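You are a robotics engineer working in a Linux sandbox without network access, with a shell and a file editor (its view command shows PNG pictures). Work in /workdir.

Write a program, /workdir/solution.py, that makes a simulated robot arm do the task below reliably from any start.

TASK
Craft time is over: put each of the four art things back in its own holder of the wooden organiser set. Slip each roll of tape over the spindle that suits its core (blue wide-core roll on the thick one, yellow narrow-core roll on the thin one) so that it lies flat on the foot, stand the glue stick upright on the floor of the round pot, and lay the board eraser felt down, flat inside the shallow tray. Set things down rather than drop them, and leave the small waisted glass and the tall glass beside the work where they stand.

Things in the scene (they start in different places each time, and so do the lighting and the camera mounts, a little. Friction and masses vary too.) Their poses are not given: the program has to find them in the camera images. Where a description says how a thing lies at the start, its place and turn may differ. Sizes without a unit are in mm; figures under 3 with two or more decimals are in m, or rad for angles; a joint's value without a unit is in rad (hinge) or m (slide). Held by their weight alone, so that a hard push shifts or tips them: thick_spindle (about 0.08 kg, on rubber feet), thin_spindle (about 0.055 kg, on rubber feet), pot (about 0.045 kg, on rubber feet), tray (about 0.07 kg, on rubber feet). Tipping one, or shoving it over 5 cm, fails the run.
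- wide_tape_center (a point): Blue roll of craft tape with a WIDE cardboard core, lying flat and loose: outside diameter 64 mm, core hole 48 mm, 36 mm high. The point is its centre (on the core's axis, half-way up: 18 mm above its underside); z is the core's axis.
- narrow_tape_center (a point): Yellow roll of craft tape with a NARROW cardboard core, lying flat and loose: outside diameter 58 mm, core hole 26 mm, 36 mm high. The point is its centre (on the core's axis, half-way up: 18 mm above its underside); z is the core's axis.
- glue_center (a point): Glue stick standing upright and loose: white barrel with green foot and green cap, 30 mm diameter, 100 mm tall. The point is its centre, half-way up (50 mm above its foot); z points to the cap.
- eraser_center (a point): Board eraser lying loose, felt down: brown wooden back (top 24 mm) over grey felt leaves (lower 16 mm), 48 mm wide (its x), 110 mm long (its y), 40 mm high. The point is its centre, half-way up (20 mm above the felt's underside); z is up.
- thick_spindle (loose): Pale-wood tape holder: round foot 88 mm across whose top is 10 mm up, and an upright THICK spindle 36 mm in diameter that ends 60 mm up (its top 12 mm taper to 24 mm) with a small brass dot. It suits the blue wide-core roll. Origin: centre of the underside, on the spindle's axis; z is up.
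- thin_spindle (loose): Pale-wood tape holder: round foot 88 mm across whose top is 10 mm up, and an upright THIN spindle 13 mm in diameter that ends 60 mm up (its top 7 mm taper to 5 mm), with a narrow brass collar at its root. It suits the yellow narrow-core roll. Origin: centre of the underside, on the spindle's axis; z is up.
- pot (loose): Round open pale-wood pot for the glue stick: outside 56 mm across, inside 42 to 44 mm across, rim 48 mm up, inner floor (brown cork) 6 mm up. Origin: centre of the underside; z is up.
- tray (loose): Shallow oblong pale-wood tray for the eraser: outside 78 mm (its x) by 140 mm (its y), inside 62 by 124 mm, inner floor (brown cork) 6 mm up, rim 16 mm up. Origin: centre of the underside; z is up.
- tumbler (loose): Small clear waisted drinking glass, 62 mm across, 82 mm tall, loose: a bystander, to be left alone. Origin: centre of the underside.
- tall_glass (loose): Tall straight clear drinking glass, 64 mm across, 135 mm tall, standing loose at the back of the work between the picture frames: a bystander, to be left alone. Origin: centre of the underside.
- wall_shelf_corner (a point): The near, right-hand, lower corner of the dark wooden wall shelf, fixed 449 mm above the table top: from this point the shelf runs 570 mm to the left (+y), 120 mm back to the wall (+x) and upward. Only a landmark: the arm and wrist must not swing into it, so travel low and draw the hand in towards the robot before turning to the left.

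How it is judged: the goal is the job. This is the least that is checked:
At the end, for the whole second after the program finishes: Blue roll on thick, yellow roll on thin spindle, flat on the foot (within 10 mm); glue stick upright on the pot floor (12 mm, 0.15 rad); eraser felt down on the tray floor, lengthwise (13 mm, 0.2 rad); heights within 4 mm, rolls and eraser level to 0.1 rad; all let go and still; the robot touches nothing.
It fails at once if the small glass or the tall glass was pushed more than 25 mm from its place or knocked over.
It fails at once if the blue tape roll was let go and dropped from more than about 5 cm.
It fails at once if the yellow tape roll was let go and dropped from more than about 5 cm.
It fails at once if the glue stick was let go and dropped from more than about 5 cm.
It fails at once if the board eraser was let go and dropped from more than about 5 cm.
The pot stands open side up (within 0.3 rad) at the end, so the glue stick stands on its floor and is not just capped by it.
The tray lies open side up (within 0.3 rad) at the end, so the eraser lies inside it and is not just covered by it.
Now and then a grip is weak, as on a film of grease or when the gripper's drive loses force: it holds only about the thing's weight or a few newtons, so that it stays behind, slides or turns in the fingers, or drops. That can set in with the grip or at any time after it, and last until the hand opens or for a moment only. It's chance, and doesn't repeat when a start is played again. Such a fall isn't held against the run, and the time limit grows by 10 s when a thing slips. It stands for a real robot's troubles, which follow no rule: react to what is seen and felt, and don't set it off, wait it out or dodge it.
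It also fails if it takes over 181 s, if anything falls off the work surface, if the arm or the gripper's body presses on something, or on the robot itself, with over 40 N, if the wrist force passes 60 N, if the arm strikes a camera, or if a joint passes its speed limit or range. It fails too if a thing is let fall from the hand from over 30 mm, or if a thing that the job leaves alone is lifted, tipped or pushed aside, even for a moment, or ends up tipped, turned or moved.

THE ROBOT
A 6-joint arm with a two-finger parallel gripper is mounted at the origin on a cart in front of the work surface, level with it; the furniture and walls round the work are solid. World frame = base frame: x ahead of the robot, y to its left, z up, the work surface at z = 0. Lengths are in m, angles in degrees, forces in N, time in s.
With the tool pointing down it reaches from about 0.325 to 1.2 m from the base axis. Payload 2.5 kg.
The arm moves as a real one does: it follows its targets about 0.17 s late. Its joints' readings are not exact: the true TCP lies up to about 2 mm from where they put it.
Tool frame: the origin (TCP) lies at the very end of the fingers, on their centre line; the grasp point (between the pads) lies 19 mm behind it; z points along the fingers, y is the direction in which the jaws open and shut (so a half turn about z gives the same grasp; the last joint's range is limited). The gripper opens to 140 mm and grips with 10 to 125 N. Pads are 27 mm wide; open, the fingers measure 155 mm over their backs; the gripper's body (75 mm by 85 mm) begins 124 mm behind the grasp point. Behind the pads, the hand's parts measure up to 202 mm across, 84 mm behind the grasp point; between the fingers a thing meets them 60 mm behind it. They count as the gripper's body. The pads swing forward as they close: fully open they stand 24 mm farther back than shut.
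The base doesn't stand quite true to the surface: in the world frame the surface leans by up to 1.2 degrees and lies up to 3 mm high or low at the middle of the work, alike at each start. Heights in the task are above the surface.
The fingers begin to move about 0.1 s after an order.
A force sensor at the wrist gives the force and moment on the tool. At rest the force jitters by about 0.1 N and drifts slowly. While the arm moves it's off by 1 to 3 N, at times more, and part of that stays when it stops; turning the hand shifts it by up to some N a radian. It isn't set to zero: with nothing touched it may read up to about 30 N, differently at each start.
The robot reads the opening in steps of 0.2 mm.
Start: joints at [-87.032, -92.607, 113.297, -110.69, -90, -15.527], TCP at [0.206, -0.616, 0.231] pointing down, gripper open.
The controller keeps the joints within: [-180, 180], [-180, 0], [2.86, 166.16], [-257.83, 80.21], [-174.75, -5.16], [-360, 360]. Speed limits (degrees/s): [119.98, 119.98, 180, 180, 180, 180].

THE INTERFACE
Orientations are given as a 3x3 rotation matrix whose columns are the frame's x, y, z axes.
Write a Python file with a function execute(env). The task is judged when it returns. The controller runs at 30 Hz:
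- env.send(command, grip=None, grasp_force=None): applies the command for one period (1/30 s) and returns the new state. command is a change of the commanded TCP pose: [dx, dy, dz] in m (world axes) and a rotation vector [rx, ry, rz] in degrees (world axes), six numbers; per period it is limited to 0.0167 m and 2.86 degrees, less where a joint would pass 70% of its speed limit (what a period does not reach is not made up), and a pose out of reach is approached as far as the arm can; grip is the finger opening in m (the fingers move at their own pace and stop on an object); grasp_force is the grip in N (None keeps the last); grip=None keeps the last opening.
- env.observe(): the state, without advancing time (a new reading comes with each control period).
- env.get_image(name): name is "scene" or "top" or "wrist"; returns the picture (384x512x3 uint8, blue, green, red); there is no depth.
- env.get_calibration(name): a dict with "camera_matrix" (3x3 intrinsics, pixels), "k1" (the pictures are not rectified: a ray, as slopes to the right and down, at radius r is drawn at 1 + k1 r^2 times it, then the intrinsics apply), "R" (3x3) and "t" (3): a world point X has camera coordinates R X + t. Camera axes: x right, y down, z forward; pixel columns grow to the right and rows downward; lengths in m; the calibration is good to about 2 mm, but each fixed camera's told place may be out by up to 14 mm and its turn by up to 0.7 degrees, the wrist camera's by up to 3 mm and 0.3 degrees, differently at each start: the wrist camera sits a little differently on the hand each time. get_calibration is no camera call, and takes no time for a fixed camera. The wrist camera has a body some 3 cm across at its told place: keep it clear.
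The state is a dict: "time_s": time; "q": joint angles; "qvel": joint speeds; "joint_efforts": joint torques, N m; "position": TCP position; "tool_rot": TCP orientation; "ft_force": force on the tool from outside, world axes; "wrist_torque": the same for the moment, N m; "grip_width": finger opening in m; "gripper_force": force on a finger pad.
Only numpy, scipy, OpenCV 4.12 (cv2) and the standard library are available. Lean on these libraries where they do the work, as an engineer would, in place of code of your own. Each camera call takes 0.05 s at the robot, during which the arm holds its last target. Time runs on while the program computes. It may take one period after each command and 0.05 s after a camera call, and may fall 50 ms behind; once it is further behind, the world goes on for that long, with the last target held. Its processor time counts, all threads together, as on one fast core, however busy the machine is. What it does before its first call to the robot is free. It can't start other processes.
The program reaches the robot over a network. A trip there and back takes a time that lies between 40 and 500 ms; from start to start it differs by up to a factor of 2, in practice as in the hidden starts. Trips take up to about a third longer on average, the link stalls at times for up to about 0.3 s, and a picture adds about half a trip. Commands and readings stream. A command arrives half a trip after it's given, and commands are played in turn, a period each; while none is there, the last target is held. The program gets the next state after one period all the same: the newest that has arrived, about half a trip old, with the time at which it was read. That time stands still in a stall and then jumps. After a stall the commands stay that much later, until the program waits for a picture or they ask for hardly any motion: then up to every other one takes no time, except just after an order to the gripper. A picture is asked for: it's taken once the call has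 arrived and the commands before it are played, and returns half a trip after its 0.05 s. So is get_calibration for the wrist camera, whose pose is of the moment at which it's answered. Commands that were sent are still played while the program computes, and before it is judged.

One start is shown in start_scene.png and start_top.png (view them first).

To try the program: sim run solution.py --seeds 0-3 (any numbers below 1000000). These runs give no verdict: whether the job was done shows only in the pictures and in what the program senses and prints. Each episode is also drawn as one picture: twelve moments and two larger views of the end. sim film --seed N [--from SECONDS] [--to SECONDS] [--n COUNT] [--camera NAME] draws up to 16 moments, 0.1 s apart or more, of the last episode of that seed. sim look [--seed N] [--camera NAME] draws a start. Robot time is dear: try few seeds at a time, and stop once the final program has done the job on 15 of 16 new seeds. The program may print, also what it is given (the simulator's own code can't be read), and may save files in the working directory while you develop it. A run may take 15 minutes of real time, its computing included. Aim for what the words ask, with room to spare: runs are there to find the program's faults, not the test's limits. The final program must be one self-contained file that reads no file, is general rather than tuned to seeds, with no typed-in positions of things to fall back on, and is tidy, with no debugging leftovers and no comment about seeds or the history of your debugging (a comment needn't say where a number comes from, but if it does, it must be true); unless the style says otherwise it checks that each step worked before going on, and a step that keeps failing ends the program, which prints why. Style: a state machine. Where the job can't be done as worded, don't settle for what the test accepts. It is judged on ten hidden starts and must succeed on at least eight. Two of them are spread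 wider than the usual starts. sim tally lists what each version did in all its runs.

View /workdir/start_scene.png

View /workdir/start_top.png

```bash
cd /workdir; ls -la; sim --help; nproc; python3 -V
```

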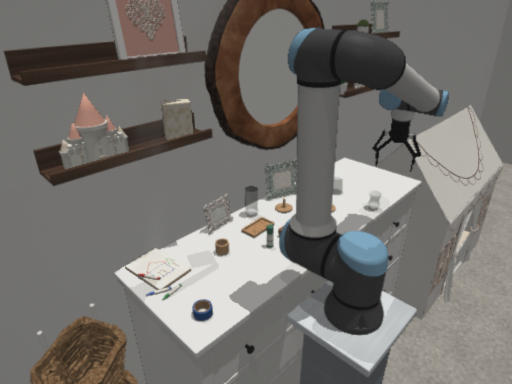

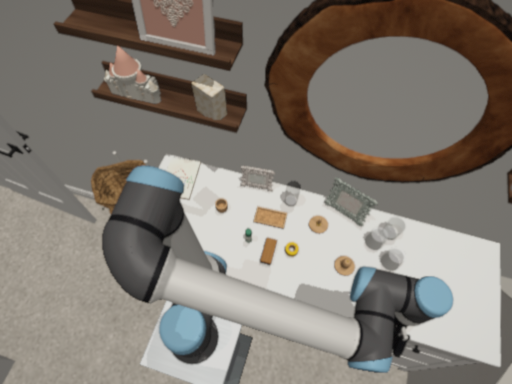

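```text
total 444
drwxr-xr-x  3 agent agent   4096 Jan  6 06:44 .
drwxr-xr-x 23 root  root    4096 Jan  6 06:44 ..
drwxr-xr-x  2 agent agent   4096 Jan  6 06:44 pics
-rw-r--r--  1 agent agent 233159 Jan  1  1970 start_scene.png
-rw-r--r--  1 agent agent 207343 Jan  1  1970 start_top.png
usage: sim [-h] {run,look,film,tally} ...

positional arguments:
  {run,look,film,tally}

options:
  -h, --help            show this help message and exit
4
Python 3.13.15
```

```bash
cd /workdir; for c in run look film tally; do sim $c --help; done; ls pics; python3 -c "import matplotlib" ; pip list 2>/dev/null
```

```text
usage: sim run [-h] [--seeds SEEDS] [--film] program

positional arguments:
  program

options:
  -h, --help     show this help message and exit
  --seeds SEEDS
  --film
usage: sim look [-h] [--seed SEED] [--camera CAMERA]

options:
  -h, --help       show this help message and exit
  --seed SEED
  --camera CAMERA
usage: sim film [-h] [--seed SEED] [--from START] [--to STOP] [--n N]
                [--camera CAMERA]

options:
  -h, --help       show this help message and exit
  --seed SEED
  --from START
  --to STOP
  --n N
  --camera CAMERA
usage: sim tally [-h] [program]

positional arguments:
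  program

options:
  -h, --help  show this help message and exit
Traceback (most recent call last):
  File "<string>", line 1, in <module>
    import matplotlib
ModuleNotFoundError: No module named 'matplotlib'
```

```bash
cd /workdir; time sim look --seed 1; sim look --seed 2 --camera top; sim look --seed 2 --camera wrist; ls pics
```

```text
picture: /workdir/pics/look_1.png
picture: /workdir/pics/look_2.png
picture: /workdir/pics/look_3.png
look_1.png
look_2.png
look_3.png

real	0m13.472s
user	0m0.024s
sys	0m0.012s
```

View /workdir/pics/look_1.png

View /workdir/pics/look_2.png

View /workdir/pics/look_3.png

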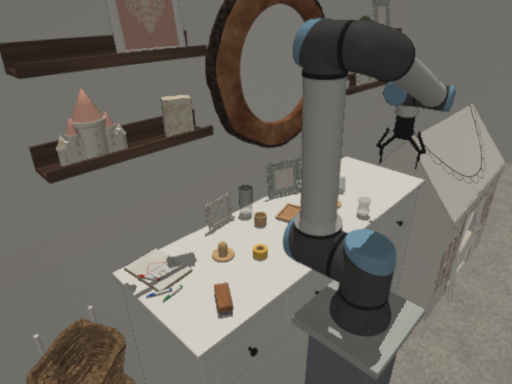

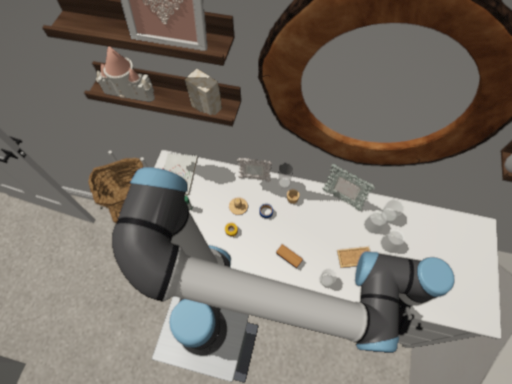

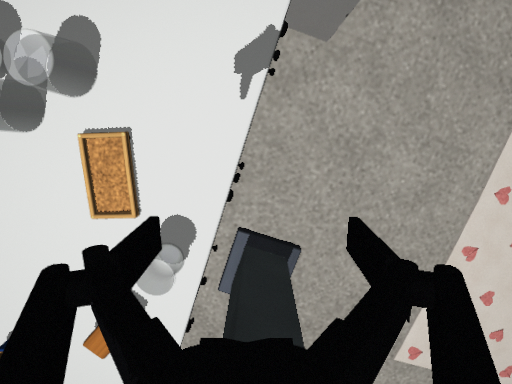

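```bash
cd /workdir; mkdir -p d; cat > probe.py <<'E'
import numpy as np, cv2, pickle
np.set_printoptions(precision=4,suppress=True)
def execute(env):
    s=env.observe(); print(s)
    for n in ("scene","top","wrist"):
        c=env.get_calibration(n); print(n,c, "pos",-np.array(c['R']).T@np.array(c['t']), env.observe()['time_s'])
        im=env.get_image(n); print(env.observe()['time_s'])
        cv2.imwrite(f"d/p_{n}.png",im)
        pickle.dump((im,c),open(f"d/p_{n}.pk","wb"))
    R=np.array(c['R']);p=-R.T@np.array(c['t']);T=np.array(s['tool_rot'])
    print(T.T@(p-s['position']),T.T@R.T)
    print([a for a in dir(env) if a[0]!='_'])
E
time sim run probe.py --seeds 0
```

```text
seed 0: ran (2.67 s)
  peaks (forces smoothed over 0.04 s; joint_speed as a share of its limit): {'wrist_N': 0.03, 'joint_speed': 0.0}
  printed:
    {'time_s': 0.0, 'q': array([ -87.0335,  -92.6078,  113.2989, -110.6893,  -90.0003,  -15.5303]), 'qvel': array([ 0.0982, -0.0282, -0.0876, -0.0406, -0.0087, -0.0223]), 'joint_efforts': array([ -0.0349, -39.6579, -44.805 ,  -4.2957,  -0.0056,   0.0084]), 'position': array([ 0.2062, -0.6164,  0.2312]), 'tool_rot': array([[ 0.3173, -0.9483, -0.    ],
           [-0.9483, -0.3173,  0.    ],
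           [-0.    , -0.    , -1.    ]]), 'ft_force': array([  3.8982,   7.5762, -12.6955]), 'wrist_torque': array([ 0.2538, -0.0131,  0.0709]), 'gripper_force': 0.0, 'grip_width': 0.13991900000000002}
    scene {'camera_matrix': array([[364.77  ,   0.    , 261.2698],
           [  0.    , 364.77  , 183.2423],
           [  0.    ,   0.    ,   1.    ]]), 'k1': -0.045775854472059126, 'R': array([[-0.7469, -0.6644, -0.0259],
           [-0.2814,  0.3511, -0.893 ],
           [ 0.6024, -0.6598, -0.4492]]), 't': array([0.2733, 0.3964, 1.152 ])} pos [-0.3783  0.8024  0.8786] 0.0
    0.2583
    top {'camera_matrix': array([[357.7102,   0.    , 255.4847],
           [  0.    , 357.7102, 198.0514],
           [  0.    ,   0.    ,   1.    ]]), 'k1': -0.02594029774272511, 'R': array([[ 0.2551, -0.9669, -0.0051],
           [-0.8653, -0.2259, -0.4475],
           [ 0.4315,  0.1185, -0.8943]]), 't': array([-0.2144,  0.5386,  1.3643])} pos [-0.068  -0.2473  1.46  ] 0.2583
    0.65
    wrist {'camera_matrix': array([[286.1097,   0.    , 258.9802],
           [  0.    , 286.1097, 191.4241],
           [  0.    ,   0.    ,   1.    ]]), 'k1': -0.04832639154307737, 'R': array([[-0.9486, -0.3165, -0.0019],
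           [-0.3082,  0.9223,  0.2331],
           [-0.072 ,  0.2218, -0.9724]]), 't': array([-0.0039,  0.6022,  0.6127])} pos [ 0.226  -0.6925  0.4554] 0.9
    1.25
    [ 0.0784  0.0054 -0.2242] [[-0.0008 -0.9725 -0.2331]
     [ 1.     -0.0003 -0.0021]
     [ 0.0019 -0.2331  0.9724]]
    ['MotionError', 'get_calibration', 'get_image', 'observe', 'send']
1 run

real	0m14.404s
user	0m0.040s
sys	0m0.000s
```

```bash
cd /workdir; cat > u.py <<'E'
import numpy as np, cv2, pickle
def proj(c,X):
    Y=X@np.array(c['R']).T+c['t']; xy=Y[...,:2]/Y[...,2:]
    xy=xy*(1+c['k1']*(xy**2).sum(-1,keepdims=True)); K=c['camera_matrix']
    return xy*[K[0,0],K[1,1]]+[K[0,2],K[1,2]]
def ortho(im,c,z=0,res=0.0015,x0=1.0,x1=0.1,y0=0.7,y1=-1.1,grid=True):
    xs=np.arange(x0,x1,-res);ys=np.arange(y0,y1,-res)
    X=np.stack(np.broadcast_arrays(xs[:,None],ys[None],z),-1)
    uv=proj(c,X).astype(np.float32)
    o=cv2.remap(im,uv[...,0],uv[...,1],cv2.INTER_CUBIC)
    if grid:
      for x in np.arange(0,1.2,.1):
        r=int((x0-x)/res);cv2.line(o,(0,r),(o.shape[1],r),(0,200,0),1);cv2.putText(o,f"{x:.1f}",(0,r),0,.4,(0,0,255))
      for y in np.arange(-1.2,1,.1):
        r=int((y0-y)/res);cv2.line(o,(r,0),(r,o.shape[0]),(0,200,0),1);cv2.putText(o,f"{y:.1f}",(r,10),0,.4,(0,0,255))
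    return o
E
python3 -c "
from u import *
cv2.imwrite('d/o.png',np.vstack([ortho(*pickle.load(open(f'd/p_{n}.pk','rb'))) for n in ('top','scene')]))"
for s in 3 4 5 6 7 8 9 10 11 12 13 14; do sim look --seed $s --camera top; done; ls pics
```

View /workdir/d/o.png

```text
picture: /workdir/pics/look_4.png
picture: /workdir/pics/look_5.png
picture: /workdir/pics/look_6.png
picture: /workdir/pics/look_7.png
picture: /workdir/pics/look_8.png
picture: /workdir/pics/look_9.png
picture: /workdir/pics/look_10.png
picture: /workdir/pics/look_11.png
picture: /workdir/pics/look_12.png
picture: /workdir/pics/look_13.png
picture: /workdir/pics/look_14.png
picture: /workdir/pics/look_15.png
look_1.png
look_10.png
look_11.png
look_12.png
look_13.png
look_14.png
look_15.png
look_2.png
look_3.png
look_4.png
look_5.png
look_6.png
look_7.png
look_8.png
look_9.png
```

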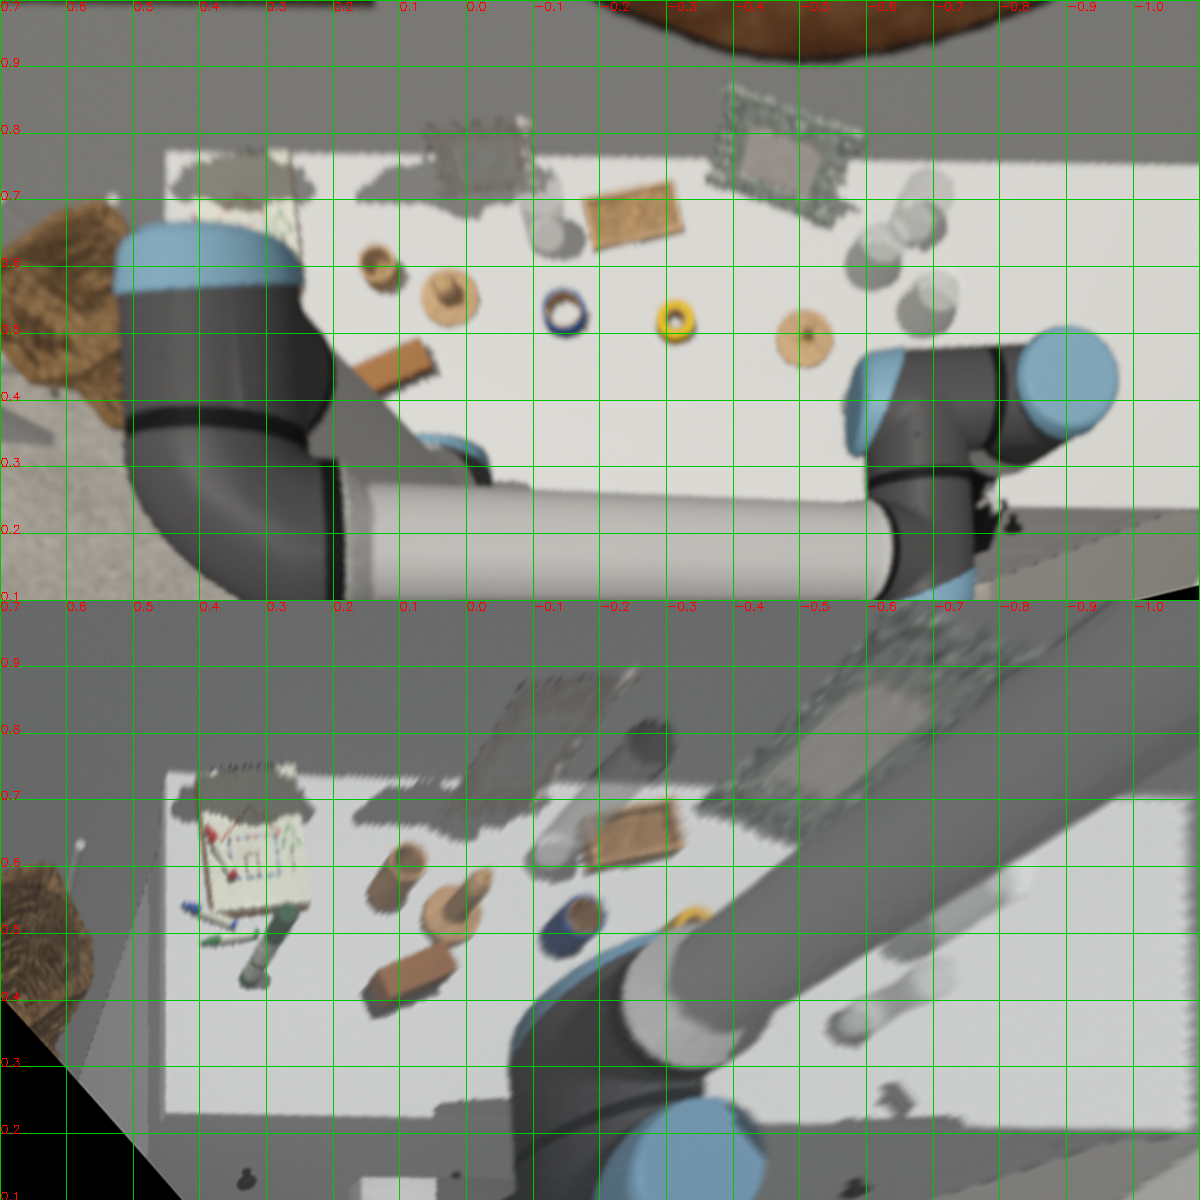

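```bash
cd /workdir; python3 -c "
from u import *
_,c=pickle.load(open('d/p_top.pk','rb'))
o=[ortho(cv2.imread(f'pics/look_{i}.png'),c,res=0.0017,x0=.88,x1=.2,y0=.5,y1=-.85) for i in range(4,16)]
cv2.imwrite('d/o.png',np.vstack([np.hstack(o[i:i+2]) for i in range(0,6,2)]))
cv2.imwrite('d/o2.png',np.vstack([np.hstack(o[i:i+2]) for i in range(6,12,2)]))"
```

View /workdir/d/o.png

View /workdir/d/o2.png

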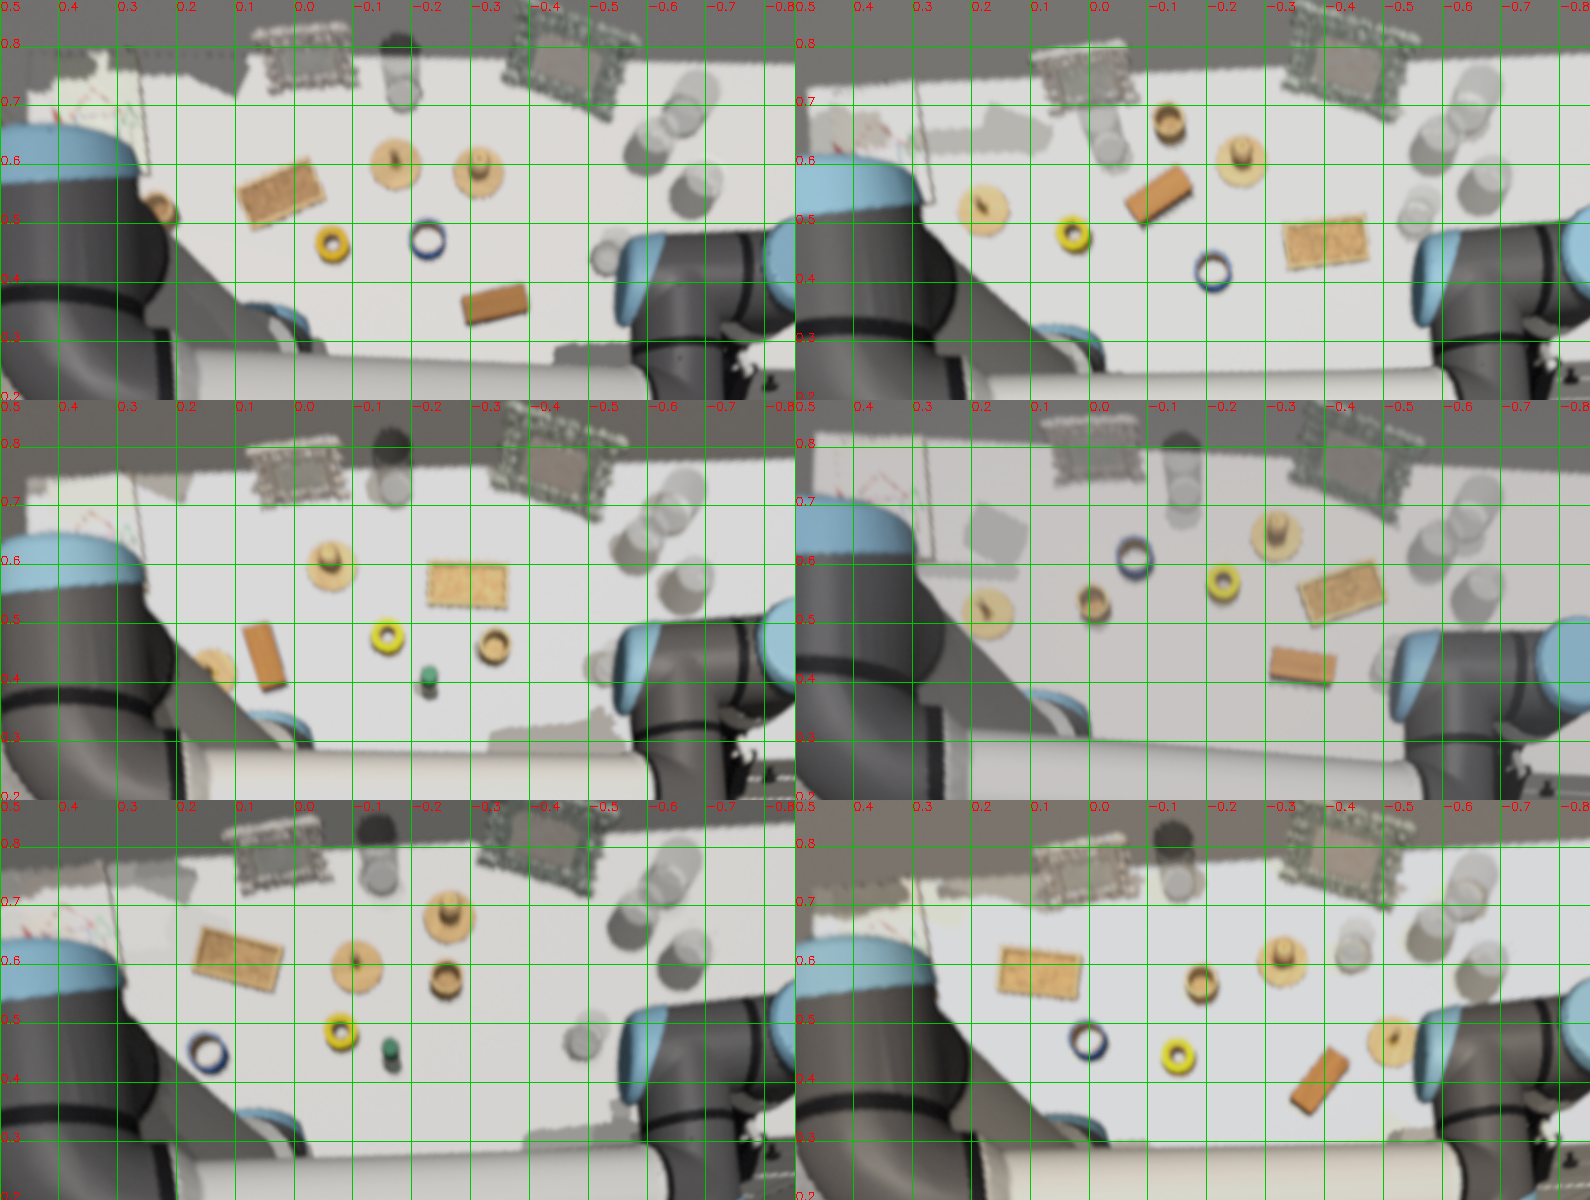

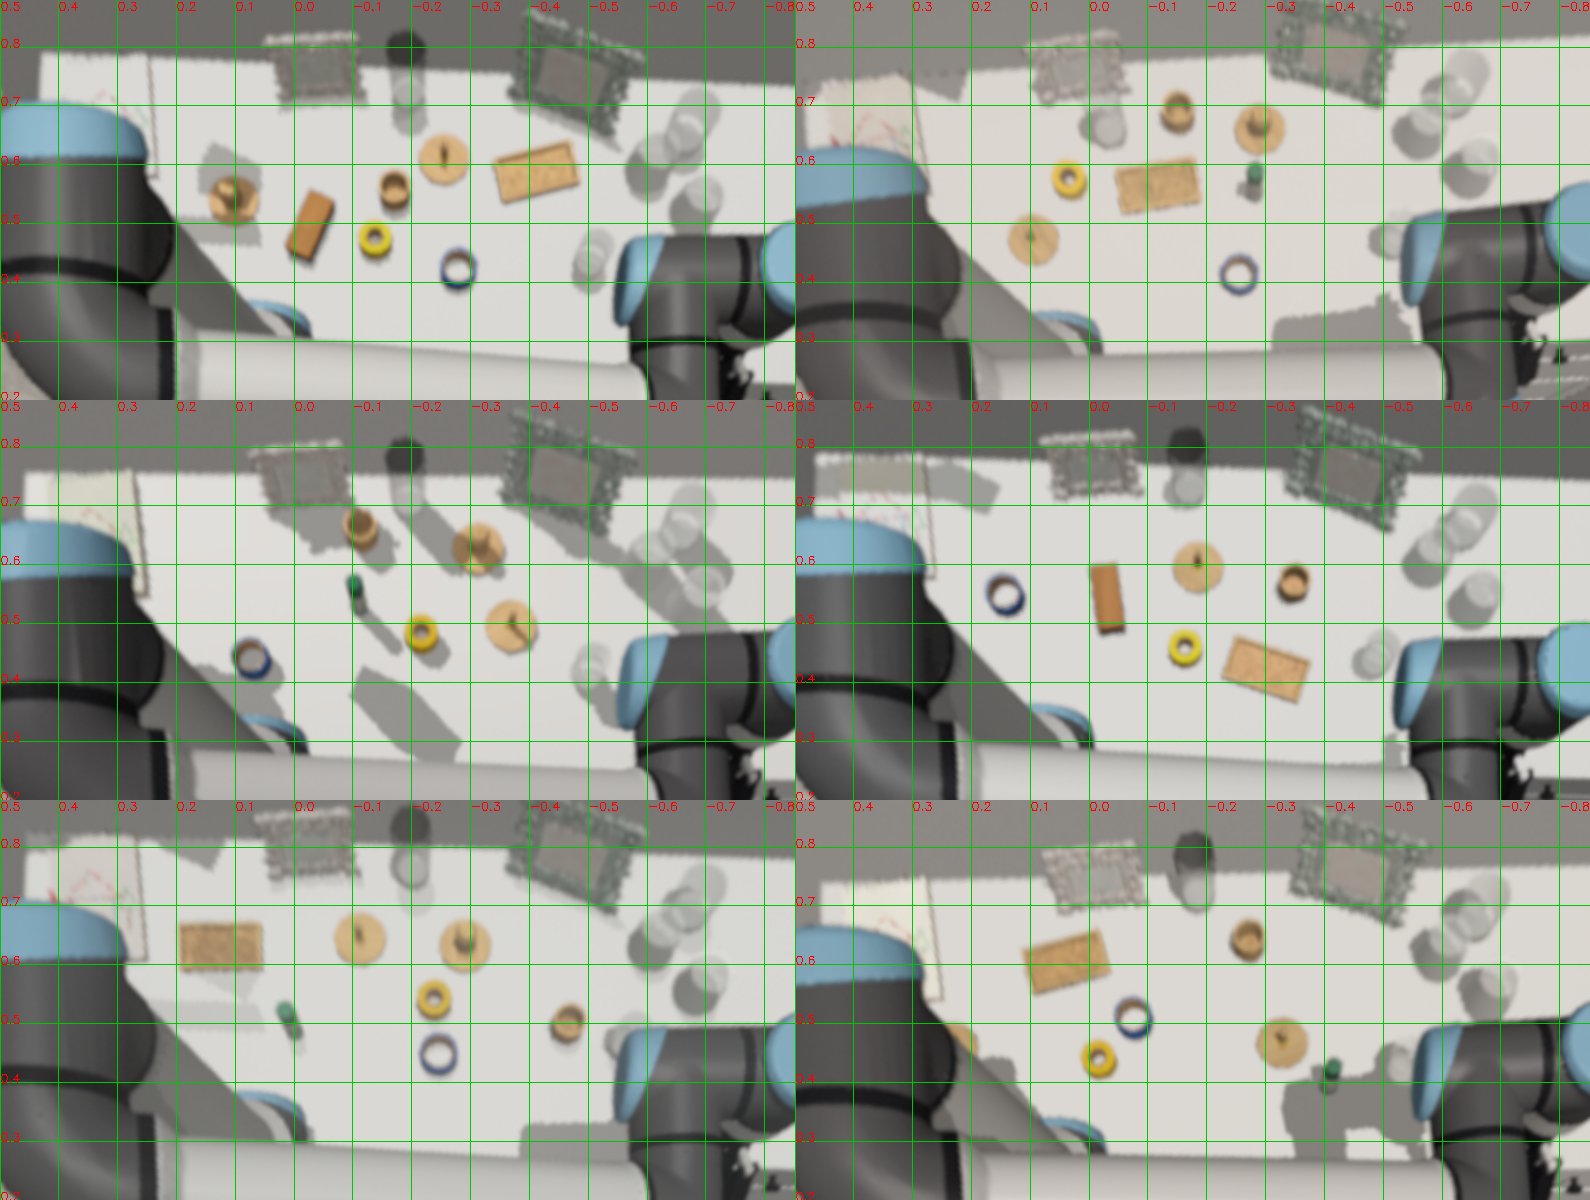

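```bash
cd /workdir; cat > k.py <<'E'
from u import *
np.set_printoptions(precision=4,suppress=True)
def fk(q,d,a):
    al=[np.pi/2,0,0,np.pi/2,-np.pi/2,0];T=np.diag([-1.,-1,1,1]);o=[]
    for t,D,A,l in zip(np.radians(q),d,a,al):
        c,s,ca,sa=np.cos(t),np.sin(t),np.cos(l),np.sin(l)
        T=T@np.array([[c,-s*ca,s*sa,A*c],[s,c*ca,-c*sa,A*s],[0,sa,ca,D],[0,0,0,1]]);o.append(T)
    return o
q=[-87.032, -92.607, 113.297, -110.69, -90, -15.527]
for d,a in (([.1807,0,0,.17415,.11985,.11655],[0,-.6127,-.57155,0,0,0]),([.1273,0,0,.163941,.1157,.0922],[0,-.612,-.5723,0,0,0])):
    o=fk(q,d,a);print(np.array([T[:3,3] for T in o]));print(o[-1])
for n in('top','scene'):
    im,c=pickle.load(open(f'd/p_{n}.pk','rb'))
    cv2.imwrite(f'd/big_{n}.png',cv2.resize(im,None,fx=3,fy=3,interpolation=cv2.INTER_CUBIC))
E
python3 k.py
```

View /workdir/d/big_top.png

View /workdir/d/big_scene.png

```text
[[ 0.      0.      0.1807]
 [-0.0014  0.0278  0.7928]
 [ 0.0262 -0.5061  0.5908]
 [ 0.2002 -0.4971  0.5908]
 [ 0.2064 -0.6168  0.5908]
 [ 0.2064 -0.6168  0.4743]]
[[-0.9484 -0.3172  0.      0.2064]
 [-0.3172  0.9484 -0.     -0.6168]
 [-0.     -0.     -1.      0.4743]
 [ 0.      0.      0.      1.    ]]
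[[ 0.      0.      0.1273]
 [-0.0014  0.0278  0.7387]
 [ 0.0263 -0.5069  0.5365]
 [ 0.19   -0.4984  0.5365]
 [ 0.196  -0.6139  0.5365]
 [ 0.196  -0.6139  0.4443]]
[[-0.9484 -0.3172  0.      0.196 ]
 [-0.3172  0.9484 -0.     -0.6139]
 [-0.     -0.     -1.      0.4443]
 [ 0.      0.      0.      1.    ]]
```

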